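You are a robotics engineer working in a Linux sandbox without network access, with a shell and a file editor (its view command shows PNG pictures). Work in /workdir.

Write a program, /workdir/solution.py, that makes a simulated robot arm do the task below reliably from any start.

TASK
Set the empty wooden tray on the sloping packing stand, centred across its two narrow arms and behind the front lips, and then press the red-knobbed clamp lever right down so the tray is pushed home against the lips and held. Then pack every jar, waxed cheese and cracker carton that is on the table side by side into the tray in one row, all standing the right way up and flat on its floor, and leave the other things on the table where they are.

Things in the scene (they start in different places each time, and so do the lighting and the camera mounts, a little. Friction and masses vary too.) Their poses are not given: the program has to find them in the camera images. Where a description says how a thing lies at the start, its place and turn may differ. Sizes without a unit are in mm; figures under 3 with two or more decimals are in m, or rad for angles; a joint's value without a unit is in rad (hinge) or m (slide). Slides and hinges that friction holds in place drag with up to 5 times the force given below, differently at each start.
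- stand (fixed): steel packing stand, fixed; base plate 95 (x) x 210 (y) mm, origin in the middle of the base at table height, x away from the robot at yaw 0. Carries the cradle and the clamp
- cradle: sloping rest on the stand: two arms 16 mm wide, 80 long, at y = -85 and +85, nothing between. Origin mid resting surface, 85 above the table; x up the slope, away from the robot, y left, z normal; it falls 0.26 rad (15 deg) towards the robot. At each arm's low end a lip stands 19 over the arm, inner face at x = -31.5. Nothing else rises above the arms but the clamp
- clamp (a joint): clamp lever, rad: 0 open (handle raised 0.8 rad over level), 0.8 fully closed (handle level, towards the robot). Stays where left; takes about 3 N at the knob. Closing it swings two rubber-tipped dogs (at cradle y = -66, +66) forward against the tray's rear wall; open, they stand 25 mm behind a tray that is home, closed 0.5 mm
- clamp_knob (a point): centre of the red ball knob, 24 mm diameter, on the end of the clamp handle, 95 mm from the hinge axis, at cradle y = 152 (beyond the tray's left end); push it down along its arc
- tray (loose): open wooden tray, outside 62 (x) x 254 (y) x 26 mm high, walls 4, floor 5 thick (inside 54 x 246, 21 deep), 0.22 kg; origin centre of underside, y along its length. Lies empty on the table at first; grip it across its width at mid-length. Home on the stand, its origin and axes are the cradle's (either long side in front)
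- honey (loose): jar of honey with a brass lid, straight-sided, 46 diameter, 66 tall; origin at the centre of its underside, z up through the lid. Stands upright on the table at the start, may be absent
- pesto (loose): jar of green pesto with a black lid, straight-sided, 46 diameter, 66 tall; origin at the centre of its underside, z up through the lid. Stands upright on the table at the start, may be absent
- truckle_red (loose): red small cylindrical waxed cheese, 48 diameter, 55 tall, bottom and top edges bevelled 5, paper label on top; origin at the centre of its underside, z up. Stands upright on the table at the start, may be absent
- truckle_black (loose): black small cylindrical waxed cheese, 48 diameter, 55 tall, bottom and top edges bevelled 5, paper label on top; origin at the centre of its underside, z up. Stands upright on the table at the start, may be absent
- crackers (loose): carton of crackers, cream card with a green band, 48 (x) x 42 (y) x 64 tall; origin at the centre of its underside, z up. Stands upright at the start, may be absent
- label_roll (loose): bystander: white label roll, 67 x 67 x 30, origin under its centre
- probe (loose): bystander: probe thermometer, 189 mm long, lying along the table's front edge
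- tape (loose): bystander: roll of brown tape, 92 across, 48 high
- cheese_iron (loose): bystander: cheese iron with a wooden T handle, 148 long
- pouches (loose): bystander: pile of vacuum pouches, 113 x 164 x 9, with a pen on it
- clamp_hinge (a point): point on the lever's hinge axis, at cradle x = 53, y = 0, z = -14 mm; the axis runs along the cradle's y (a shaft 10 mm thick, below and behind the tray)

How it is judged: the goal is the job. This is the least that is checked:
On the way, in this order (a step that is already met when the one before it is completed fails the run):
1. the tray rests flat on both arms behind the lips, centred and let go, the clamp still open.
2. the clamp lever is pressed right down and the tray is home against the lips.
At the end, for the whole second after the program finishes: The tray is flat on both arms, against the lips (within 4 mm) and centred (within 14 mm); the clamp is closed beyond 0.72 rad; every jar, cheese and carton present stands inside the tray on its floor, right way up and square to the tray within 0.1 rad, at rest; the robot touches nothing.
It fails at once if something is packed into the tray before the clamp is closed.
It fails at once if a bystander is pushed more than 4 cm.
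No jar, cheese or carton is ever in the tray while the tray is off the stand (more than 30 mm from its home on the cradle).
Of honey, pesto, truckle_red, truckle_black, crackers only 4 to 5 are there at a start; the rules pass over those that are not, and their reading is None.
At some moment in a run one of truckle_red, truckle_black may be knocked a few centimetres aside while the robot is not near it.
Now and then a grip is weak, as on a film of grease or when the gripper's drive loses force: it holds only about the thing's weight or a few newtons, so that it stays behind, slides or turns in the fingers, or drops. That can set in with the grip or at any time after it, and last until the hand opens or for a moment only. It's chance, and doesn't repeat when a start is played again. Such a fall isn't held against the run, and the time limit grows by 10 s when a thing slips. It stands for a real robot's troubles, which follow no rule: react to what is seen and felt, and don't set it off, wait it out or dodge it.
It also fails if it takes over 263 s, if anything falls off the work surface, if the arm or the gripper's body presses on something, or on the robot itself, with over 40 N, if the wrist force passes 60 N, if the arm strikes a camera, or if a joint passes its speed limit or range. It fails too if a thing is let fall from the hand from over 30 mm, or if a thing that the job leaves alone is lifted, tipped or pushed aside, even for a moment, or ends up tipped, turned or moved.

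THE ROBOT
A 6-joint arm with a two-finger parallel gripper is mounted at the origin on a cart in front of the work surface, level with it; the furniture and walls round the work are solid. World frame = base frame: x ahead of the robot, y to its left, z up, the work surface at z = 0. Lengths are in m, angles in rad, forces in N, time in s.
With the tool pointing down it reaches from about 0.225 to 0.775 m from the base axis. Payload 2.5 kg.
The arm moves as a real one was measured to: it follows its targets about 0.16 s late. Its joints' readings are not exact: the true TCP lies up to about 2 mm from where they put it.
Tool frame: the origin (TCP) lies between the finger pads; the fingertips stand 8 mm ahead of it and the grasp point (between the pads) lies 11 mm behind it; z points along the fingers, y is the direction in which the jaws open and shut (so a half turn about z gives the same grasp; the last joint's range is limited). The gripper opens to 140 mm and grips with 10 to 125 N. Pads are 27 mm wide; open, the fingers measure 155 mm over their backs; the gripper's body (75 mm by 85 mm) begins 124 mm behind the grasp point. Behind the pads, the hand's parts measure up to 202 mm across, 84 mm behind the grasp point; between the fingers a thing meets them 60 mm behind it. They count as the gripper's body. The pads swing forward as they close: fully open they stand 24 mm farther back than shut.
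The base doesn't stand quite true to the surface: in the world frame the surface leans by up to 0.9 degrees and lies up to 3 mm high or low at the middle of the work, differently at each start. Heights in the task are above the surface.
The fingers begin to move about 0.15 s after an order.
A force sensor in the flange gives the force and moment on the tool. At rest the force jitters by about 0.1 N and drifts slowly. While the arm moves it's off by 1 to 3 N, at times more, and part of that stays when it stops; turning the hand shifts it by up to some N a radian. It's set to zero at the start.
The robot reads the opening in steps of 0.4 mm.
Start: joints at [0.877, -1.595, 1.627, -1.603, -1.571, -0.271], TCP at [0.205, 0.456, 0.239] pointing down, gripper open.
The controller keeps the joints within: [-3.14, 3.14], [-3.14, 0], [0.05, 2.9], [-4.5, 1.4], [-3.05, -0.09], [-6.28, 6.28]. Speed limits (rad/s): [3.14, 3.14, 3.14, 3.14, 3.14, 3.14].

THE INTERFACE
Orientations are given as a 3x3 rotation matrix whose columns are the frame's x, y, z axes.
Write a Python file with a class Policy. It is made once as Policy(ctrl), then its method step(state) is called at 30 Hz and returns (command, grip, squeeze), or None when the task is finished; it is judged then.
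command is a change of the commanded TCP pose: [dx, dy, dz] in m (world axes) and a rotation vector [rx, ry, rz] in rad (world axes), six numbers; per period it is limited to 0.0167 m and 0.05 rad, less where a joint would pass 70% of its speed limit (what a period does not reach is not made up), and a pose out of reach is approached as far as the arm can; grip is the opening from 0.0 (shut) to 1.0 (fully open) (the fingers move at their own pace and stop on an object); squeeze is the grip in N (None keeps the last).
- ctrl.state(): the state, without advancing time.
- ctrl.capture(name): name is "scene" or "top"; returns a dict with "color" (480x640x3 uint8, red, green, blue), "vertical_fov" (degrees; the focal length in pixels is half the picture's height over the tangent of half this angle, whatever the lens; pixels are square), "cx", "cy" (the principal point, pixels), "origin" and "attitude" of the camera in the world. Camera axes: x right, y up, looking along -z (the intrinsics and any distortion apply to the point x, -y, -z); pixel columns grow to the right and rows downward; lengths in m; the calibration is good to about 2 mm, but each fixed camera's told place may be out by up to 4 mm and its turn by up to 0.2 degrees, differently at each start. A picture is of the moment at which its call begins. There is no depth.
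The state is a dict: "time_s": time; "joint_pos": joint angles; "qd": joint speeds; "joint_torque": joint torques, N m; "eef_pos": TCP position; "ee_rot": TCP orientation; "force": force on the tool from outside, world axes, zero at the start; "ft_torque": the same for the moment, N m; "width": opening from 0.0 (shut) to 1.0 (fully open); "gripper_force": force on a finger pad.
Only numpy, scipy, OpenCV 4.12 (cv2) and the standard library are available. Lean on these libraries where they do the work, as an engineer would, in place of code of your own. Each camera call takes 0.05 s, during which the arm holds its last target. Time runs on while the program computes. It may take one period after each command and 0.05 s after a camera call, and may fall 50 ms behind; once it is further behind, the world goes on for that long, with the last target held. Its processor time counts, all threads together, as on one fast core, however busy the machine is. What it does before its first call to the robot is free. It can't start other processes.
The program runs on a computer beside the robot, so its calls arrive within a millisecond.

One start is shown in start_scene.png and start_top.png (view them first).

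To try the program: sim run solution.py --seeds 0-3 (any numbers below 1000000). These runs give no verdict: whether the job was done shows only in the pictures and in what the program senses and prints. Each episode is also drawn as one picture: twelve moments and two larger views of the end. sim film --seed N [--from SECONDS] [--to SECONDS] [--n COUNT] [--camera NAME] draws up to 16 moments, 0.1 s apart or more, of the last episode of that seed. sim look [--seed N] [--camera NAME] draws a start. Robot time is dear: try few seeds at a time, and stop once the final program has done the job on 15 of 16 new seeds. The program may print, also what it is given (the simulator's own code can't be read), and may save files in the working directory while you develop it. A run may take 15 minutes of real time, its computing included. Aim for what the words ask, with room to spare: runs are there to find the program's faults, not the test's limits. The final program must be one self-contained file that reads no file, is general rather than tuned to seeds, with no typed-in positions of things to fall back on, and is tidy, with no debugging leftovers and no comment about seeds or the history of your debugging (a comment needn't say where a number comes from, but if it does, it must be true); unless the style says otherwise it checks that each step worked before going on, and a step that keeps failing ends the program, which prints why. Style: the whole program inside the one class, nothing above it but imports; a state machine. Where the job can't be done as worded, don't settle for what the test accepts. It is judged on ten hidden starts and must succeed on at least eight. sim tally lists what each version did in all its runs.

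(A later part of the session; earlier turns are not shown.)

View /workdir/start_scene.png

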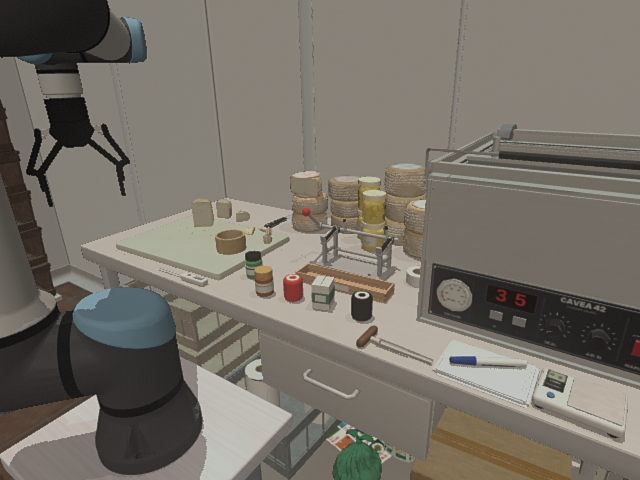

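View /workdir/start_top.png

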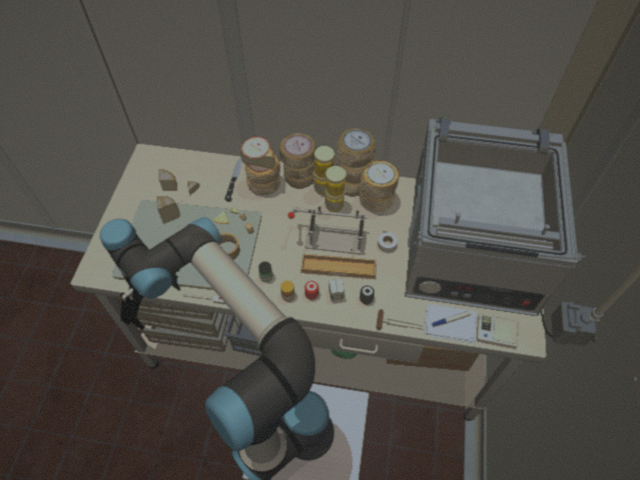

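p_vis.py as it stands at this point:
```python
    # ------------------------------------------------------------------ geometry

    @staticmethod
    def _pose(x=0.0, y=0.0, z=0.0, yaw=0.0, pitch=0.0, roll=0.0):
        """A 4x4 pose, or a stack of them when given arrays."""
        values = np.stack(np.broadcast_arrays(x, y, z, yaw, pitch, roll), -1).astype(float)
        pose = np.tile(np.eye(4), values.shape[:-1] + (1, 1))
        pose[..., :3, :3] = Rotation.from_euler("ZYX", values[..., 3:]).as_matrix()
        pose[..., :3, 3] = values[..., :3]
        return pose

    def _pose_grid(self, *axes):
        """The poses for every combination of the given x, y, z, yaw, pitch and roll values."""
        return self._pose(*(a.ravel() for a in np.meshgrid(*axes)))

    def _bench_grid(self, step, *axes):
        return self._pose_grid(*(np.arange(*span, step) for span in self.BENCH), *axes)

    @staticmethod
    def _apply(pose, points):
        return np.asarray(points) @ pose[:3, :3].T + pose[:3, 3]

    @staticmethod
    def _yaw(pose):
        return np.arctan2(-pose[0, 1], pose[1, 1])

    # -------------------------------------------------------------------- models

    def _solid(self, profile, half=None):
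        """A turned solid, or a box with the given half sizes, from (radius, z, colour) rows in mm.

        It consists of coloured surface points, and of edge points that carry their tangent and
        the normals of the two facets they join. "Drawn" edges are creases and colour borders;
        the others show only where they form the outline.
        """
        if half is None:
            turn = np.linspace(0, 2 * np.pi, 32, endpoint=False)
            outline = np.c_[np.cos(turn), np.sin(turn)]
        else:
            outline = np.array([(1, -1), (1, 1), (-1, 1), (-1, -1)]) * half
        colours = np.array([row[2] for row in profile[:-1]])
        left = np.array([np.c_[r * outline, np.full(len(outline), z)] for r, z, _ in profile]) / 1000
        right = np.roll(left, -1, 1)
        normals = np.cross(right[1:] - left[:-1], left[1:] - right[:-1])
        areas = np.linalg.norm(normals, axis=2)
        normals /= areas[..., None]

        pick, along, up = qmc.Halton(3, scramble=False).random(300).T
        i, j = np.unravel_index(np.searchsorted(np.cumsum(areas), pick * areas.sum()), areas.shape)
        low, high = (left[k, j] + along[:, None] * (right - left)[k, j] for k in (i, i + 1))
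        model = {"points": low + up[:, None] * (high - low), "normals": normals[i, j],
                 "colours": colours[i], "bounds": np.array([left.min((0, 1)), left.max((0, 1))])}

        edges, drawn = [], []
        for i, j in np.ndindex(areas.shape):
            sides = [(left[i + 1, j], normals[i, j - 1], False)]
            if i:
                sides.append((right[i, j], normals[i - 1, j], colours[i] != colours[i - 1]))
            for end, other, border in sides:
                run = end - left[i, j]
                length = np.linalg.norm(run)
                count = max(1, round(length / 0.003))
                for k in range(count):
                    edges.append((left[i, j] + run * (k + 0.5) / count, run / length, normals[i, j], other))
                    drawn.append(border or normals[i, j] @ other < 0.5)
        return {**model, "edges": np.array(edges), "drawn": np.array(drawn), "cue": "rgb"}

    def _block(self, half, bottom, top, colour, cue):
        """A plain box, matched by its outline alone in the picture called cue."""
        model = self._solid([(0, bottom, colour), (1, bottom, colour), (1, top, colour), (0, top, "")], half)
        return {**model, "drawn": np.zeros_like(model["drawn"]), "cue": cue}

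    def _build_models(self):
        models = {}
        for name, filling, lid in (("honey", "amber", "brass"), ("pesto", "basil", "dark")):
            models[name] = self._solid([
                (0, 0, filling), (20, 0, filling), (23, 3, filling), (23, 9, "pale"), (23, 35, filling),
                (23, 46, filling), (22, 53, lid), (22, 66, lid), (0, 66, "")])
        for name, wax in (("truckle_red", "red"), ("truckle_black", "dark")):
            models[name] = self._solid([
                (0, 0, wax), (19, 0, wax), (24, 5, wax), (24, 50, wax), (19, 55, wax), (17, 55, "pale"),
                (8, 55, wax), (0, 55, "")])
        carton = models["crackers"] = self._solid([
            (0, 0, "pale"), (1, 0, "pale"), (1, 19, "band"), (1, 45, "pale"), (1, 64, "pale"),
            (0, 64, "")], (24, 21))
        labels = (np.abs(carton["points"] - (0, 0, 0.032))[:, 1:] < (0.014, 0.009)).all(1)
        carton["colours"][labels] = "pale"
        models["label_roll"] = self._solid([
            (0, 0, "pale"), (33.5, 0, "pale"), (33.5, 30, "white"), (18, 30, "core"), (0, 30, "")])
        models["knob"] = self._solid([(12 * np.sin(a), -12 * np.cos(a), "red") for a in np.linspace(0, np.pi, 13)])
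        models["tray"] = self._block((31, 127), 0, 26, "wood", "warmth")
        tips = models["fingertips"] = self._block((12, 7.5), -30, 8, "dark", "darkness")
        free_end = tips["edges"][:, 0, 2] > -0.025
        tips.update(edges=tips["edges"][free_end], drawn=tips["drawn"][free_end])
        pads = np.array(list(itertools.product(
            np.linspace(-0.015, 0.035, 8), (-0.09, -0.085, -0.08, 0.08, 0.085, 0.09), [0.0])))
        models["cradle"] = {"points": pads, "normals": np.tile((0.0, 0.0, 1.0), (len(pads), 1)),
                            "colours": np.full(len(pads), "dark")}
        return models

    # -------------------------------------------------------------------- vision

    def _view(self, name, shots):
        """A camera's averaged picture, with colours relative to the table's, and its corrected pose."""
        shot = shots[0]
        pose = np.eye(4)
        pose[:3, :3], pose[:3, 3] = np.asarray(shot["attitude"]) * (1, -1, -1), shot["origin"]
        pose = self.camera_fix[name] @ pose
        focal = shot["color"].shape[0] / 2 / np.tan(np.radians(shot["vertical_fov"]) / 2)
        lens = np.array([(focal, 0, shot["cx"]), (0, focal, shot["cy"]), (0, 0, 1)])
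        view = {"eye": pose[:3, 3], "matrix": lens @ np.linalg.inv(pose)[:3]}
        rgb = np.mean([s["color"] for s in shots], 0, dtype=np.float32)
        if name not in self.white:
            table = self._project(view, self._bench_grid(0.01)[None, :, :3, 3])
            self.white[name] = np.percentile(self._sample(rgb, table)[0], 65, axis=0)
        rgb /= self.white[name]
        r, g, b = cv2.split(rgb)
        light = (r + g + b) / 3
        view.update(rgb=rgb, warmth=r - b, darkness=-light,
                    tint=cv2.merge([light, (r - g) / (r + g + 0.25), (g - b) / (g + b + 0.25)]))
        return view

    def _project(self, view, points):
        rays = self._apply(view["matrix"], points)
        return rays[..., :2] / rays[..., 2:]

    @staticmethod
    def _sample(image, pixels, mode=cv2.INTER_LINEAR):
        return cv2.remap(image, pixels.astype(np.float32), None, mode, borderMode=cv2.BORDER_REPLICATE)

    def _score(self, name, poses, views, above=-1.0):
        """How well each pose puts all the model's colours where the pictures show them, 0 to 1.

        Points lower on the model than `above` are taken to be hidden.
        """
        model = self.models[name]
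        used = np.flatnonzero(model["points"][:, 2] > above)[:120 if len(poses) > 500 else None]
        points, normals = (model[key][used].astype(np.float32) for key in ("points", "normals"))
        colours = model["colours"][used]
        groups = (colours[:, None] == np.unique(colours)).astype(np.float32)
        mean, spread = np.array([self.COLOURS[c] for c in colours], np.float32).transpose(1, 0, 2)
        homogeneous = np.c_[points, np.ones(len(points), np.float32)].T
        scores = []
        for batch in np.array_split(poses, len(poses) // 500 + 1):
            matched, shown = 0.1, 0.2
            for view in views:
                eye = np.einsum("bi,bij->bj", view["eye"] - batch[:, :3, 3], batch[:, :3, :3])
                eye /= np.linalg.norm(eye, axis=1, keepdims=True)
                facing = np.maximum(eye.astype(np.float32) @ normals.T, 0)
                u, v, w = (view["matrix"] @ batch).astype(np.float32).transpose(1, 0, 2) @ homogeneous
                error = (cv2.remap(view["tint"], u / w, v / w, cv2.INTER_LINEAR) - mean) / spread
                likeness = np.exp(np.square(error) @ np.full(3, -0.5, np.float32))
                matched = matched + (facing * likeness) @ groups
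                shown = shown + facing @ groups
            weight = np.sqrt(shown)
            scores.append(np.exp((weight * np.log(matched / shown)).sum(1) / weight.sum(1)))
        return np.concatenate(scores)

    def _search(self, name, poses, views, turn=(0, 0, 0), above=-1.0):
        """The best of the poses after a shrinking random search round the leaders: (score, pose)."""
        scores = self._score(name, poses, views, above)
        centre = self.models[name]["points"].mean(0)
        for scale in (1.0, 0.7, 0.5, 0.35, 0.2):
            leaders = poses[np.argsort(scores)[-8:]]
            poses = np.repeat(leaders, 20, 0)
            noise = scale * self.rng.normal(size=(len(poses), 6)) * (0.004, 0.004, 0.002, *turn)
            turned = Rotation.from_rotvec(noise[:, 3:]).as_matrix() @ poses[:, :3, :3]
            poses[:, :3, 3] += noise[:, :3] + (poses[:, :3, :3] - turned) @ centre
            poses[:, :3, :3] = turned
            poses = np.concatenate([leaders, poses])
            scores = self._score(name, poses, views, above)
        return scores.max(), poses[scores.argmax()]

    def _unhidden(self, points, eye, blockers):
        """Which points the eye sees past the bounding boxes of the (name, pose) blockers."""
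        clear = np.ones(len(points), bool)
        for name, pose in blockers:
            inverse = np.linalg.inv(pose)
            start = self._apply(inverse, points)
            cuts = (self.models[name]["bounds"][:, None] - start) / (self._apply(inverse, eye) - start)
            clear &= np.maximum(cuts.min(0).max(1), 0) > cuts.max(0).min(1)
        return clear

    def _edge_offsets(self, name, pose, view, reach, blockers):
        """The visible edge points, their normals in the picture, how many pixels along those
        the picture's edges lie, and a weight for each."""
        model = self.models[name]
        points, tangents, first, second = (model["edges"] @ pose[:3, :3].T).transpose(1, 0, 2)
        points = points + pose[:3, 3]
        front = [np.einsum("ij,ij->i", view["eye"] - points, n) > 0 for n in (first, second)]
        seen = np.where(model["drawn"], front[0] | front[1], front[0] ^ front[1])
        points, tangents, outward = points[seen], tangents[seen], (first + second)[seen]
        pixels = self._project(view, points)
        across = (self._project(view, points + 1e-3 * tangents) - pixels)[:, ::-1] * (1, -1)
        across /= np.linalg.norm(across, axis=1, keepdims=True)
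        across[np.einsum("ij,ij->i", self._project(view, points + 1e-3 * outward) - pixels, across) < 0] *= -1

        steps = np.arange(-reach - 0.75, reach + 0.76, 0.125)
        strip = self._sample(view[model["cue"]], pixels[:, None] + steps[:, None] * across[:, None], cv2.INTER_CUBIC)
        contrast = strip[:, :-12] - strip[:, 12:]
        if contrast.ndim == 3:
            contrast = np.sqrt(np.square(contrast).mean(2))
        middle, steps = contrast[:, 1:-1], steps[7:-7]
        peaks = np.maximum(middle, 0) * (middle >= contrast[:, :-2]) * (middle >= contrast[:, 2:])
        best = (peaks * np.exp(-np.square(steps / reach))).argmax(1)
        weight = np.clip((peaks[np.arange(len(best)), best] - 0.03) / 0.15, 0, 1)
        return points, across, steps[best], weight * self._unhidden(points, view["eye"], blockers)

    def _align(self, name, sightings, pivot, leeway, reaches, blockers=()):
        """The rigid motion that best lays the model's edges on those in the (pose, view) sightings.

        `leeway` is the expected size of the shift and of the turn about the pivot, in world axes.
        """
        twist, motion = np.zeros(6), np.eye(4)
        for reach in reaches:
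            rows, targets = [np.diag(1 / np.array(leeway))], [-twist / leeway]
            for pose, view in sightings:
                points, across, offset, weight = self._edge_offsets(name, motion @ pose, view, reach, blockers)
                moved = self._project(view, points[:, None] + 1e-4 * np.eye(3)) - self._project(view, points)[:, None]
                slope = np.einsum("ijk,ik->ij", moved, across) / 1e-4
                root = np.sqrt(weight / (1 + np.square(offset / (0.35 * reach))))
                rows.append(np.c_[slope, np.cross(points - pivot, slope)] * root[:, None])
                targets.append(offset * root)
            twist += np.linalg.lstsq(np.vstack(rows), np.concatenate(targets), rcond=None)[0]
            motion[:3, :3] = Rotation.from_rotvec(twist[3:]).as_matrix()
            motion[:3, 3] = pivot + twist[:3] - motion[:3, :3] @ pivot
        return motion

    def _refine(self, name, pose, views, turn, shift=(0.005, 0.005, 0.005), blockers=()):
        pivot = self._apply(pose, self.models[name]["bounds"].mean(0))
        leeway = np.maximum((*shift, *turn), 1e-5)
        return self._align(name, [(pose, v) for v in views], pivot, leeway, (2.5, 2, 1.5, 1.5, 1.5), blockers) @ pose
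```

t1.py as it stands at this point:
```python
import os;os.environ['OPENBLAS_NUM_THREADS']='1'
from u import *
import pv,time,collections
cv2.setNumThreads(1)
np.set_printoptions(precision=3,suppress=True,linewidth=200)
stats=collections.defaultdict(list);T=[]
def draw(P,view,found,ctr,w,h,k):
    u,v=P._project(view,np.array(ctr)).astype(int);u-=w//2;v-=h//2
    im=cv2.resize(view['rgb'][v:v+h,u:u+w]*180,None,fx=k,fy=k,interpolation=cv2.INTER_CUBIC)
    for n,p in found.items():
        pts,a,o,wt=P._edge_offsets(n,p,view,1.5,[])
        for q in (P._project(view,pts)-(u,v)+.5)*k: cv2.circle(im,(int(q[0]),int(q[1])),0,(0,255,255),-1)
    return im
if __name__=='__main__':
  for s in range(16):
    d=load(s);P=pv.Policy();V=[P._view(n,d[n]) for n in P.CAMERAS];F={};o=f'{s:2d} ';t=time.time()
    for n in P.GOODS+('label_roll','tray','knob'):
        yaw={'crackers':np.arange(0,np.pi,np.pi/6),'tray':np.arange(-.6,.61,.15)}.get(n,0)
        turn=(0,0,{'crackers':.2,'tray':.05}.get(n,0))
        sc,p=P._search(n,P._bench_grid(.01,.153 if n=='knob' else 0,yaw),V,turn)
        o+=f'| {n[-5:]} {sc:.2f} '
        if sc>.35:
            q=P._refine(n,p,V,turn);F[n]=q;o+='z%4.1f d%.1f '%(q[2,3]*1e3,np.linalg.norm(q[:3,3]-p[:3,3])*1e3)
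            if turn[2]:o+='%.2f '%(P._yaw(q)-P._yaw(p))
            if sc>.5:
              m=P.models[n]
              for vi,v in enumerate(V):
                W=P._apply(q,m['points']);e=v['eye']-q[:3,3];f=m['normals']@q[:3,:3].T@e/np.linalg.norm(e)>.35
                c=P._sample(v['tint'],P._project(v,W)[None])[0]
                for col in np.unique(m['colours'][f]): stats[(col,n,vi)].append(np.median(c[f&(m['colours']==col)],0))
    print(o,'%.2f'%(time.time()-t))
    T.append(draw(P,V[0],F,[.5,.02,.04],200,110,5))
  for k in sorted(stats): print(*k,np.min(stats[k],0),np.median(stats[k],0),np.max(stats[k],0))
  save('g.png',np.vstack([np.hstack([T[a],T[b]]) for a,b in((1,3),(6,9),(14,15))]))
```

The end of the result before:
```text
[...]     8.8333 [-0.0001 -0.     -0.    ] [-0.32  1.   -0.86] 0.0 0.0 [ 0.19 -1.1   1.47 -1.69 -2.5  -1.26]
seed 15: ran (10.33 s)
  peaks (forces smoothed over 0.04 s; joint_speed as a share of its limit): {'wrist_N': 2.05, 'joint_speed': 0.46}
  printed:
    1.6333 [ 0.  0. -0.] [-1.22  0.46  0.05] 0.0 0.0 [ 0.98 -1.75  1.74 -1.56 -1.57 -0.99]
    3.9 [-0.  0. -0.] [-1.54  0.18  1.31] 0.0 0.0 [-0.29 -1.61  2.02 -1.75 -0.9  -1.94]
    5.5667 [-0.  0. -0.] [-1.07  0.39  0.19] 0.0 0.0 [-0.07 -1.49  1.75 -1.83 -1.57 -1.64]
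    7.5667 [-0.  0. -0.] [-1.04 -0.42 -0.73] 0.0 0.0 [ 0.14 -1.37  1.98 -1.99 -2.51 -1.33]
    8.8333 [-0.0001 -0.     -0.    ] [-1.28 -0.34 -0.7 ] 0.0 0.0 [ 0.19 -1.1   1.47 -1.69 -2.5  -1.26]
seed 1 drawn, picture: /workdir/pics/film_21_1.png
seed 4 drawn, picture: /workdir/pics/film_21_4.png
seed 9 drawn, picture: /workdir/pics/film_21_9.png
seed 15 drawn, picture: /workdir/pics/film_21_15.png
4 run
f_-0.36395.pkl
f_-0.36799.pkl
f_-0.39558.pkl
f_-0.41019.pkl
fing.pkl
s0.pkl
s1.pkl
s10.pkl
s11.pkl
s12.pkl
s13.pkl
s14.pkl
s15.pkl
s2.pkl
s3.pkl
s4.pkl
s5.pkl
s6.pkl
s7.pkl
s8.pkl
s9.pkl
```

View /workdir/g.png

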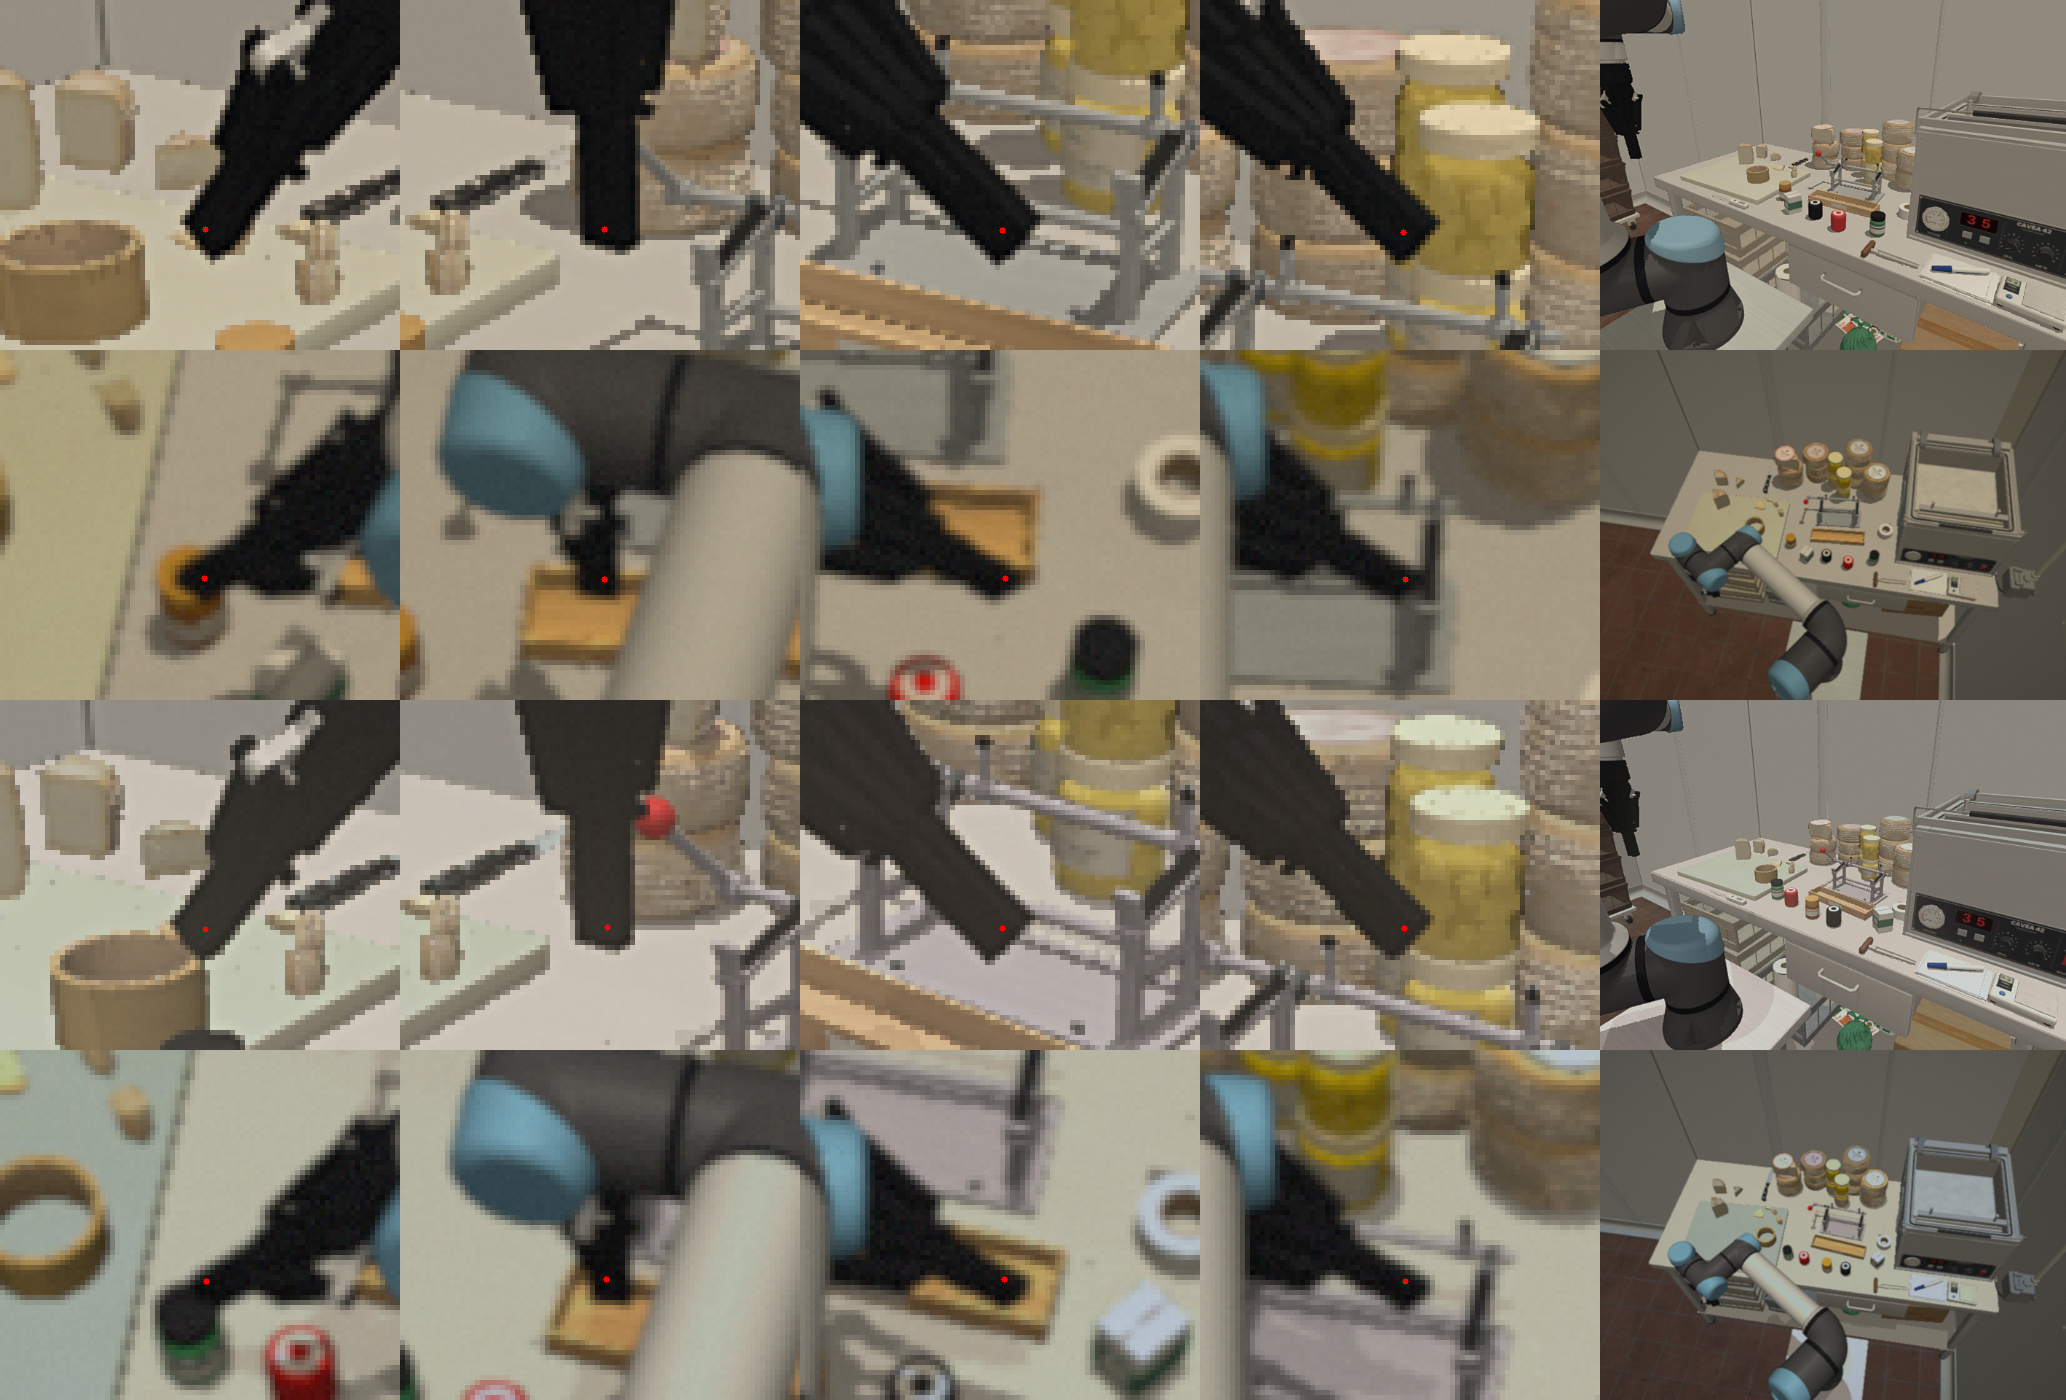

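```bash
cd /workdir; cat > t2.py <<'E'
from t1 import *
import glob
D=[pickle.load(open(f,'rb'))[0] for f in sorted(glob.glob('data/f_*'))]
def tool(st):
    T=np.eye(4);T[:3,:3]=st['ee_rot'];T[:3,3]=st['eef_pos'];return T
def calib(P,out,verbose=False):
    res=[]
    for n in P.CAMERAS:
        P._view(n,out[0][n])
        S=[(tool(d['st']),P._view(n,d[n])) for d in out[1:]]
        M=P._align('fingertips',S,S[0][1]['eye'],(.001,)*3+(.001,)*3,(6,4,3,2,1.5,1.5))
        P.camera_fix[n]=np.linalg.inv(M)
        e=[P._edge_offsets('fingertips',M@p,v,1.5,[]) for p,v in S]
        o=np.concatenate([x[2] for x in e]);w=np.concatenate([x[3] for x in e]);res.append(np.average(abs(o),weights=w))
        if verbose: print(n,(P._apply(M,[.55,.05,.1])-[.55,.05,.1])*1e3,res[-1].round(2),w.mean().round(2),[np.linalg.lstsq(x[1]*x[3][:,None],x[2]*x[3],rcond=None)[0].round(2) for x in e])
    return res
if __name__=='__main__':
  for hw,ht,tip in [(12,7.5,8),(11,7.5,8),(10,7.5,8),(13.5,7.5,8),(11,6.5,8),(11,8.5,8),(11,9.5,8),(11,7.5,7),(11,7.5,6),(11,7.5,9)]:
    r=[]
    for out in D:
        P=pv.Policy();t=P.models['fingertips']=P._block((hw,ht),-30,tip,'dark','darkness');k=t['edges'][:,0,2]>-.02;t.update(edges=t['edges'][k],drawn=t['drawn'][k])
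        r.append(calib(P,out,(hw,ht,tip)==(11,7.5,8)))
    print(hw,ht,tip,np.mean(r,0))
E
python3 t2.py
```

```text
12 7.5 8 [0.207 0.293]
scene [ 1.519 -1.986  0.144] 0.43 1.0 [array([ 0.5, -0.1]), array([ 0.15, -0.06]), array([-0.06, -0.  ]), array([-0.08,  0.08])]
top [-1.832  3.331 -0.931] 0.3 0.95 [array([ 0.36, -0.22]), array([-0.01, -0.17]), array([-0.34, -0.08]), array([-0.7 ,  0.08])]
scene [-0.582  0.939  0.04 ] 0.46 0.99 [array([-0.22,  0.13]), array([-0.09,  0.03]), array([-0.17, -0.14]), array([-0.15,  0.12])]
top [-3.842 -2.734 -2.77 ] 0.23 0.95 [array([0.22, 0.01]), array([ 0.26, -0.01]), array([-0.24,  0.11]), array([-0.13,  0.09])]
scene [0.284 1.268 2.23 ] 0.4 1.0 [array([-0.05, -0.11]), array([-0.09, -0.04]), array([-0.29, -0.08]), array([ 0.07, -0.14])]
top [ 4.85  -1.384  2.686] 0.26 0.99 [array([ 0.5 , -0.34]), array([0.25, 0.09]), array([-0.48, -0.24]), array([-0.23, -0.24])]
scene [ 2.052 -3.252 -0.152] 0.46 1.0 [array([ 0.35, -0.18]), array([0.25, 0.08]), array([ 0.09, -0.08]), array([ 0.34, -0.05])]
top [-0.711  2.275 -0.256] 0.31 0.93 [array([ 0.18, -0.08]), array([0.01, 0.74]), array([-0.06, -0.25]), array([-0.1 ,  0.01])]
11 7.5 8 [0.439 0.274]
10 7.5 8 [0.626 0.348]
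13.5 7.5 8 [0.289 0.444]
11 6.5 8 [0.566 0.277]
11 8.5 8 [0.323 0.347]
11 9.5 8 [0.255 0.434]
11 7.5 7 [0.413 0.259]
11 7.5 6 [0.423 0.255]
11 7.5 9 [0.461 0.33 ]
```

```bash
cd /workdir; cat > t3.py <<'E'
from t2 import *
orig=pv.Policy._view
for g in (1,2.2):
  def v(s,n,sh):
    V=orig(s,n,sh);V['darkness']=-(V['rgb']**g).mean(2);return V
  pv.Policy._view=v
  for hw,ht,tip in [(12,7.5,8),(12.5,7.5,8),(13.5,6,8),(13.5,6.5,8),(11,10,8),(13.5,7.5,8),(12.5,7.5,7),(12.5,7.5,9)]:
    r=[]
    for out in D:
        P=pv.Policy();t=P.models['fingertips']=P._block((hw,ht),-30,tip,'dark','darkness');k=t['edges'][:,0,2]>-.02;t.update(edges=t['edges'][k],drawn=t['drawn'][k])
        r.append(calib(P,out,(hw,ht,tip)==(12.5,7.5,8)))
    print(g,hw,ht,tip,np.mean(r,0))
E
python3 t3.py
```

```text
1 12 7.5 8 [0.207 0.293]
scene [ 1.783 -1.748  0.072] 0.15 1.0 [array([ 0.46, -0.27]), array([ 0.1 , -0.15]), array([-0.1 , -0.01]), array([-0.09,  0.03])]
top [-1.705  3.107 -0.933] 0.34 0.94 [array([ 0.5 , -0.22]), array([-0.07, -0.18]), array([-0.38, -0.04]), array([-0.78,  0.14])]
scene [-0.744  1.257  0.159] 0.15 0.99 [array([-0.06,  0.02]), array([-0.02, -0.03]), array([-0.08, -0.09]), array([-0.05,  0.12])]
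top [-3.524 -2.448 -2.588] 0.33 0.95 [array([0.36, 0.08]), array([0.23, 0.01]), array([-0.41,  0.17]), array([-0.2 ,  0.17])]
scene [0.248 1.533 2.483] 0.16 1.0 [array([ 0.13, -0.2 ]), array([-0.03, -0.11]), array([-0.19, -0.02]), array([ 0.11, -0.09])]
top [ 4.69  -0.926  2.577] 0.4 0.99 [array([ 0.82, -0.33]), array([ 0.26, -0.  ]), array([-0.54, -0.3 ]), array([-0.29, -0.3 ])]
scene [ 2.44  -3.39   0.128] 0.16 1.0 [array([ 0.29, -0.28]), array([0.1 , 0.08]), array([-0.11,  0.01]), array([0.14, 0.01])]
top [-0.396  2.06  -0.194] 0.33 0.93 [array([ 0.34, -0.07]), array([-0.22,  0.78]), array([-0.09, -0.26]), array([-0.32,  0.03])]
1 12.5 7.5 8 [0.156 0.35 ]
1 13.5 6 8 [0.172 0.288]
1 13.5 6.5 8 [0.188 0.339]
1 11 10 8 [0.259 0.442]
1 13.5 7.5 8 [0.289 0.444]
1 12.5 7.5 7 [0.171 0.305]
1 12.5 7.5 9 [0.224 0.394]
2.2 12 7.5 8 [0.337 0.299]
scene [ 1.4   -2.126 -0.15 ] 0.22 0.98 [array([ 0.33, -0.12]), array([ 0.06, -0.08]), array([0.02, 0.02]), array([0.05, 0.09])]
top [-2.179  3.017 -1.013] 0.27 0.84 [array([-0.02, -0.21]), array([-0.02,  0.19]), array([-0.05,  0.03]), array([-0.26,  0.24])]
scene [-0.892  0.923  0.022] 0.21 0.98 [array([-0.22,  0.04]), array([-0.06,  0.03]), array([ 0.  , -0.06]), array([0.  , 0.16])]
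top [-4.32  -3.072 -2.979] 0.18 0.9 [array([-0.4 ,  0.24]), array([0.29, 0.17]), array([-0.09,  0.13]), array([-0.05,  0.09])]
scene [-0.066  1.132  2.018] 0.28 0.98 [array([-0.08, -0.06]), array([-0.11,  0.22]), array([-0.14, -0.03]), array([ 0.23, -0.13])]
top [ 4.528 -1.403  2.655] 0.28 0.94 [array([ 0.13, -0.14]), array([0.23, 0.81]), array([-0.11, -0.11]), array([ 0.11, -0.07])]
scene [ 2.102 -3.706 -0.178] 0.26 0.98 [array([ 0.14, -0.13]), array([0.07, 0.3 ]), array([0.06, 0.06]), array([ 0.26, -0.  ])]
top [-0.928  1.812 -0.416] 0.29 0.9 [array([-0.06, -0.13]), array([0.02, 0.95]), array([ 0.09, -0.13]), array([-0.1 , -0.01])]
2.2 12.5 7.5 8 [0.24  0.255]
2.2 13.5 6 8 [0.248 0.275]
2.2 13.5 6.5 8 [0.21  0.241]
2.2 11 10 8 [0.327 0.399]
2.2 13.5 7.5 8 [0.234 0.249]
2.2 12.5 7.5 7 [0.285 0.264]
2.2 12.5 7.5 9 [0.256 0.293]
```

```bash
cd /workdir; python3 - <<'E'
t=open('p_vis.py').read()
t=t.replace("""        view.update(rgb=rgb, warmth=r - b, darkness=-light,
""","""        linear = cv2.pow(rgb, 2.2)
        view.update(rgb=linear, warmth=linear[..., 0] - linear[..., 2], darkness=-linear[..., 1],
""")
t=t.replace("self._block((12, 7.5), -30","self._block((13.5, 7), -30").replace("> -0.025","> -0.02")
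t=t.replace('(23, 9, "pale")','(23, 9, "sleeve")').replace('(17, 55, "pale")','(17, 55, "paper")')
open('p_vis.py','w').write(t)
t=open('p_head.py').read()
a=t.index('        "red"');b=t.index("    }")
t=t[:a]+'''        "red": ((0.42, 0.40, 0.01), (0.30, 0.20, 0.08)),
        "dark": ((0.17, 0.0, -0.01), (0.19, 0.05, 0.06)),
        "pale": ((0.90, 0.0, 0.01), (0.33, 0.05, 0.05)),
        "paper": ((1.05, 0.01, 0.0), (0.35, 0.12, 0.06)),
        "sleeve": ((0.62, 0.0, 0.01), (0.25, 0.06, 0.06)),
        "basil": ((0.38, -0.15, 0.09), (0.20, 0.08, 0.06)),
        "band": ((0.32, -0.12, 0.055), (0.20, 0.07, 0.05)),
        "amber": ((0.40, 0.14, 0.14), (0.20, 0.06, 0.08)),
        "brass": ((0.75, 0.08, 0.27), (0.35, 0.05, 0.11)),
        "wood": ((0.70, 0.08, 0.13), (0.35, 0.05, 0.07)),
        "white": ((1.22, 0.0, 0.0), (0.14, 0.06, 0.07)),
        "core": ((0.55, 0.04, 0.05), (0.20, 0.04, 0.05)),
'''+t[b:]
open('p_head.py','w').write(t)
t=open('t1.py').read()
t=t.replace("view['rgb'][v:v+h,u:u+w]*180","view['rgb'][v:v+h,u:u+w]**.4545*180").replace(",0,(0,255,255)",",1,(0,255,255)")
t=t.replace("F={};o=","V=pseudo(P,d,V);F={};o=")
t=t.replace("if __name__","""def pseudo(P,d,V):
    sc,p=P._search('knob',P._bench_grid(.01,.153),V)
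    for n,v in zip(P.CAMERAS,V):
        q=P._refine('knob',p,[v],(0,0,0),(.002,)*3);P.camera_fix[n]=P._pose(*(np.r_[p[:2,3],.153]-q[:3,3]))
    return [P._view(n,d[n]) for n in P.CAMERAS]
if __name__""").replace("  for k in sorted(stats)","  for k in []")
open('t1.py','w').write(t)
E
cat p_head.py p_vis.py > pv.py; python3 t1.py
```

View /workdir/g.png

```text
 0 | ckers 0.71 z-4.6 d3.5 0.05 | honey 0.57 z 2.4 d1.4 | pesto 0.64 z 4.1 d3.5 | e_red 0.69 z 0.7 d0.8 | black 0.64 z-1.2 d0.8 | _roll 0.71 z-4.0 d2.2 | tray 0.69 z-0.4 d4.7 0.02 | knob 0.65 z153.0 d1.1  0.92
 1 | ckers 0.72 z 7.7 d2.3 0.00 | honey 0.52 z 8.4 d2.1 | pesto 0.70 z 8.4 d2.1 | e_red 0.75 z 8.5 d1.0 | black 0.72 z 8.2 d1.6 | _roll 0.65 z 6.3 d2.4 | tray 0.73 z 7.9 d4.3 -0.01 | knob 0.68 z153.0 d0.8  1.00
 2 | ckers 0.74 z 0.8 d2.6 0.00 | honey 0.59 z 6.6 d1.9 | pesto 0.27 | e_red 0.75 z 4.3 d0.3 | black 0.74 z 0.5 d0.9 | _roll 0.76 z 0.2 d3.6 | tray 0.67 z 3.5 d7.7 0.02 | knob 0.68 z152.9 d0.4  1.01
 3 | ckers 0.71 z 1.8 d1.4 -0.03 | honey 0.65 z 5.0 d1.9 | pesto 0.55 z 2.2 d3.6 | e_red 0.73 z 1.8 d0.4 | black 0.70 z 2.1 d2.0 | _roll 0.67 z 4.5 d2.2 | tray 0.72 z-7.3 d7.2 -0.00 | knob 0.72 z153.0 d0.6  1.07
 4 | ckers 0.58 z 6.7 d2.5 -0.08 | honey 0.54 z 9.1 d0.9 | pesto 0.66 z 8.8 d4.1 | e_red 0.59 z-4.9 d0.4 | black 0.57 z 9.6 d8.8 | _roll 0.47 z11.1 d4.4 | tray 0.69 z 9.4 d12.2 -0.02 | knob 0.67 z152.9 d1.4  0.93
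 5 | ckers 0.61 z 5.0 d2.6 0.01 | honey 0.50 z 8.6 d2.3 | pesto 0.68 z 6.9 d2.1 | e_red 0.69 z 4.5 d1.2 | black 0.68 z 4.3 d2.5 | _roll 0.42 z 6.6 d4.4 | tray 0.63 z 6.6 d11.6 0.01 | knob 0.69 z152.9 d1.4  0.94
 6 | ckers 0.73 z 9.0 d3.2 0.00 | honey 0.65 z10.4 d7.5 | pesto 0.23 | e_red 0.69 z10.0 d3.6 | black 0.61 z 8.9 d5.6 | _roll 0.54 z 6.8 d5.3 | tray 0.67 z 7.6 d7.9 -0.05 | knob 0.71 z153.0 d1.2  0.93
 7 | ckers 0.61 z-1.0 d3.2 0.06 | honey 0.56 z 2.6 d1.0 | pesto 0.58 z 4.0 d3.8 | e_red 0.70 z-1.1 d1.0 | black 0.68 z-3.0 d0.6 | _roll 0.52 z-3.1 d3.3 | tray 0.59 z 0.3 d5.5 0.04 | knob 0.68 z152.9 d1.2  1.08
 8 | ckers 0.68 z 5.6 d12.4 0.03 | honey 0.30 | pesto 0.64 z10.0 d2.7 | e_red 0.68 z11.2 d5.1 | black 0.60 z 9.9 d3.8 | _roll 0.52 z11.4 d8.1 | tray 0.55 z-2.0 d4.4 0.01 | knob 0.64 z152.9 d1.6  0.89
 9 | ckers 0.58 z-5.7 d3.1 0.06 | honey 0.59 z10.3 d5.1 | pesto 0.66 z10.3 d4.4 | e_red 0.71 z 7.8 d0.8 | black 0.68 z 8.2 d0.6 | _roll 0.52 z 6.5 d1.3 | tray 0.65 z 6.5 d8.9 0.05 | knob 0.71 z153.0 d1.0  1.09
10 | ckers 0.74 z 3.2 d1.3 0.01 | honey 0.61 z 3.5 d2.1 | pesto 0.26 | e_red 0.69 z 3.3 d0.4 | black 0.46 z 4.0 d2.1 | _roll 0.80 z 0.4 d4.5 | tray 0.76 z 2.4 d6.7 0.02 | knob 0.67 z153.0 d1.3  1.03
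11 | ckers 0.45 z 4.3 d2.9 0.06 | honey 0.60 z 5.7 d1.8 | pesto 0.66 z 3.8 d0.9 | e_red 0.60 z 3.2 d0.9 | black 0.70 z 3.6 d0.6 | _roll 0.64 z 6.0 d2.2 | tray 0.76 z 4.5 d5.7 0.04 | knob 0.76 z152.9 d1.3  1.11
12 | ckers 0.71 z-2.5 d2.4 -0.06 | honey 0.62 z 2.2 d2.3 | pesto 0.25 | e_red 0.72 z-0.2 d0.4 | black 0.70 z-1.3 d0.6 | _roll 0.52 z 4.7 d1.7 | tray 0.71 z 0.8 d8.4 -0.01 | knob 0.69 z153.0 d1.6  0.92
13 | ckers 0.70 z 5.5 d1.8 0.01 | honey 0.71 z 6.8 d2.6 | pesto 0.68 z 8.1 d3.8 | e_red 0.75 z 5.8 d0.9 | black 0.69 z 6.3 d2.2 | _roll 0.56 z 3.4 d1.6 | tray 0.71 z 5.6 d6.2 0.05 | knob 0.75 z152.9 d0.8  1.01
14 | ckers 0.61 z-0.9 d2.3 0.01 | honey 0.27 | pesto 0.56 z 0.3 d4.0 | e_red 0.66 z 0.0 d1.9 | black 0.59 z 0.9 d2.5 | _roll 0.63 z 2.4 d1.5 | tray 0.74 z 1.6 d6.3 0.04 | knob 0.59 z152.9 d1.2  0.91
15 | ckers 0.60 z 0.0 d2.9 -0.04 | honey 0.69 z-0.4 d3.8 | pesto 0.66 z-6.2 d2.2 | e_red 0.67 z-4.5 d1.8 | black 0.61 z-2.7 d2.3 | _roll 0.47 z-6.4 d1.2 | tray 0.66 z-2.7 d4.5 0.06 | knob 0.75 z153.0 d1.0  0.70
```

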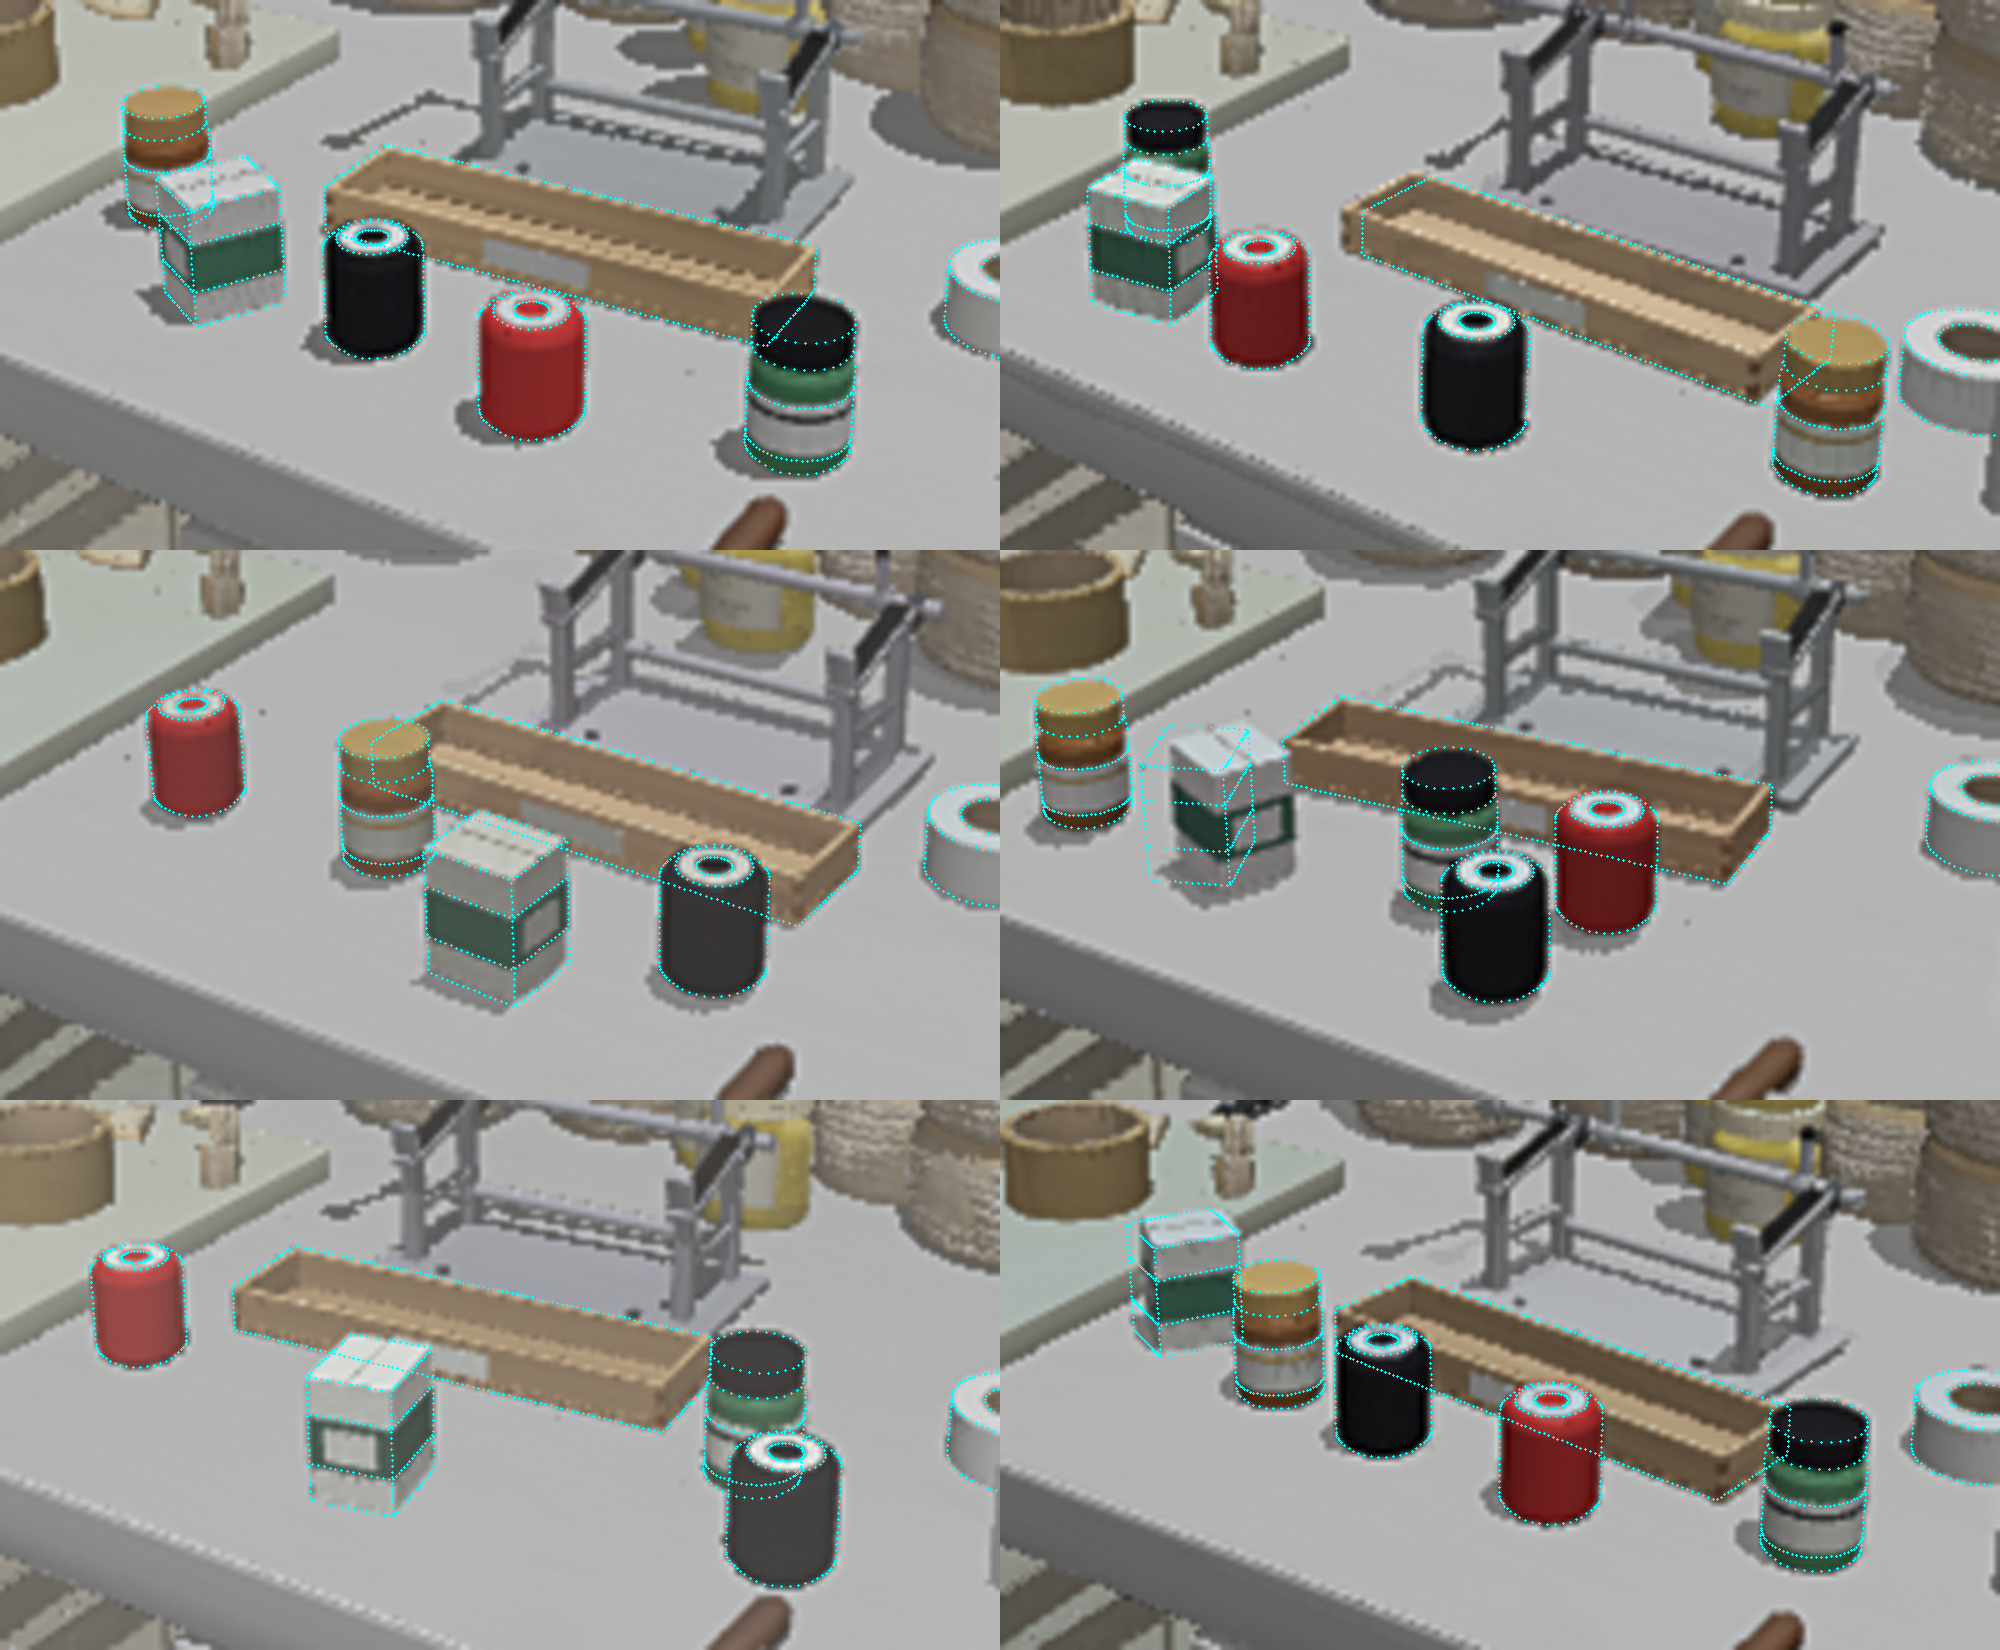

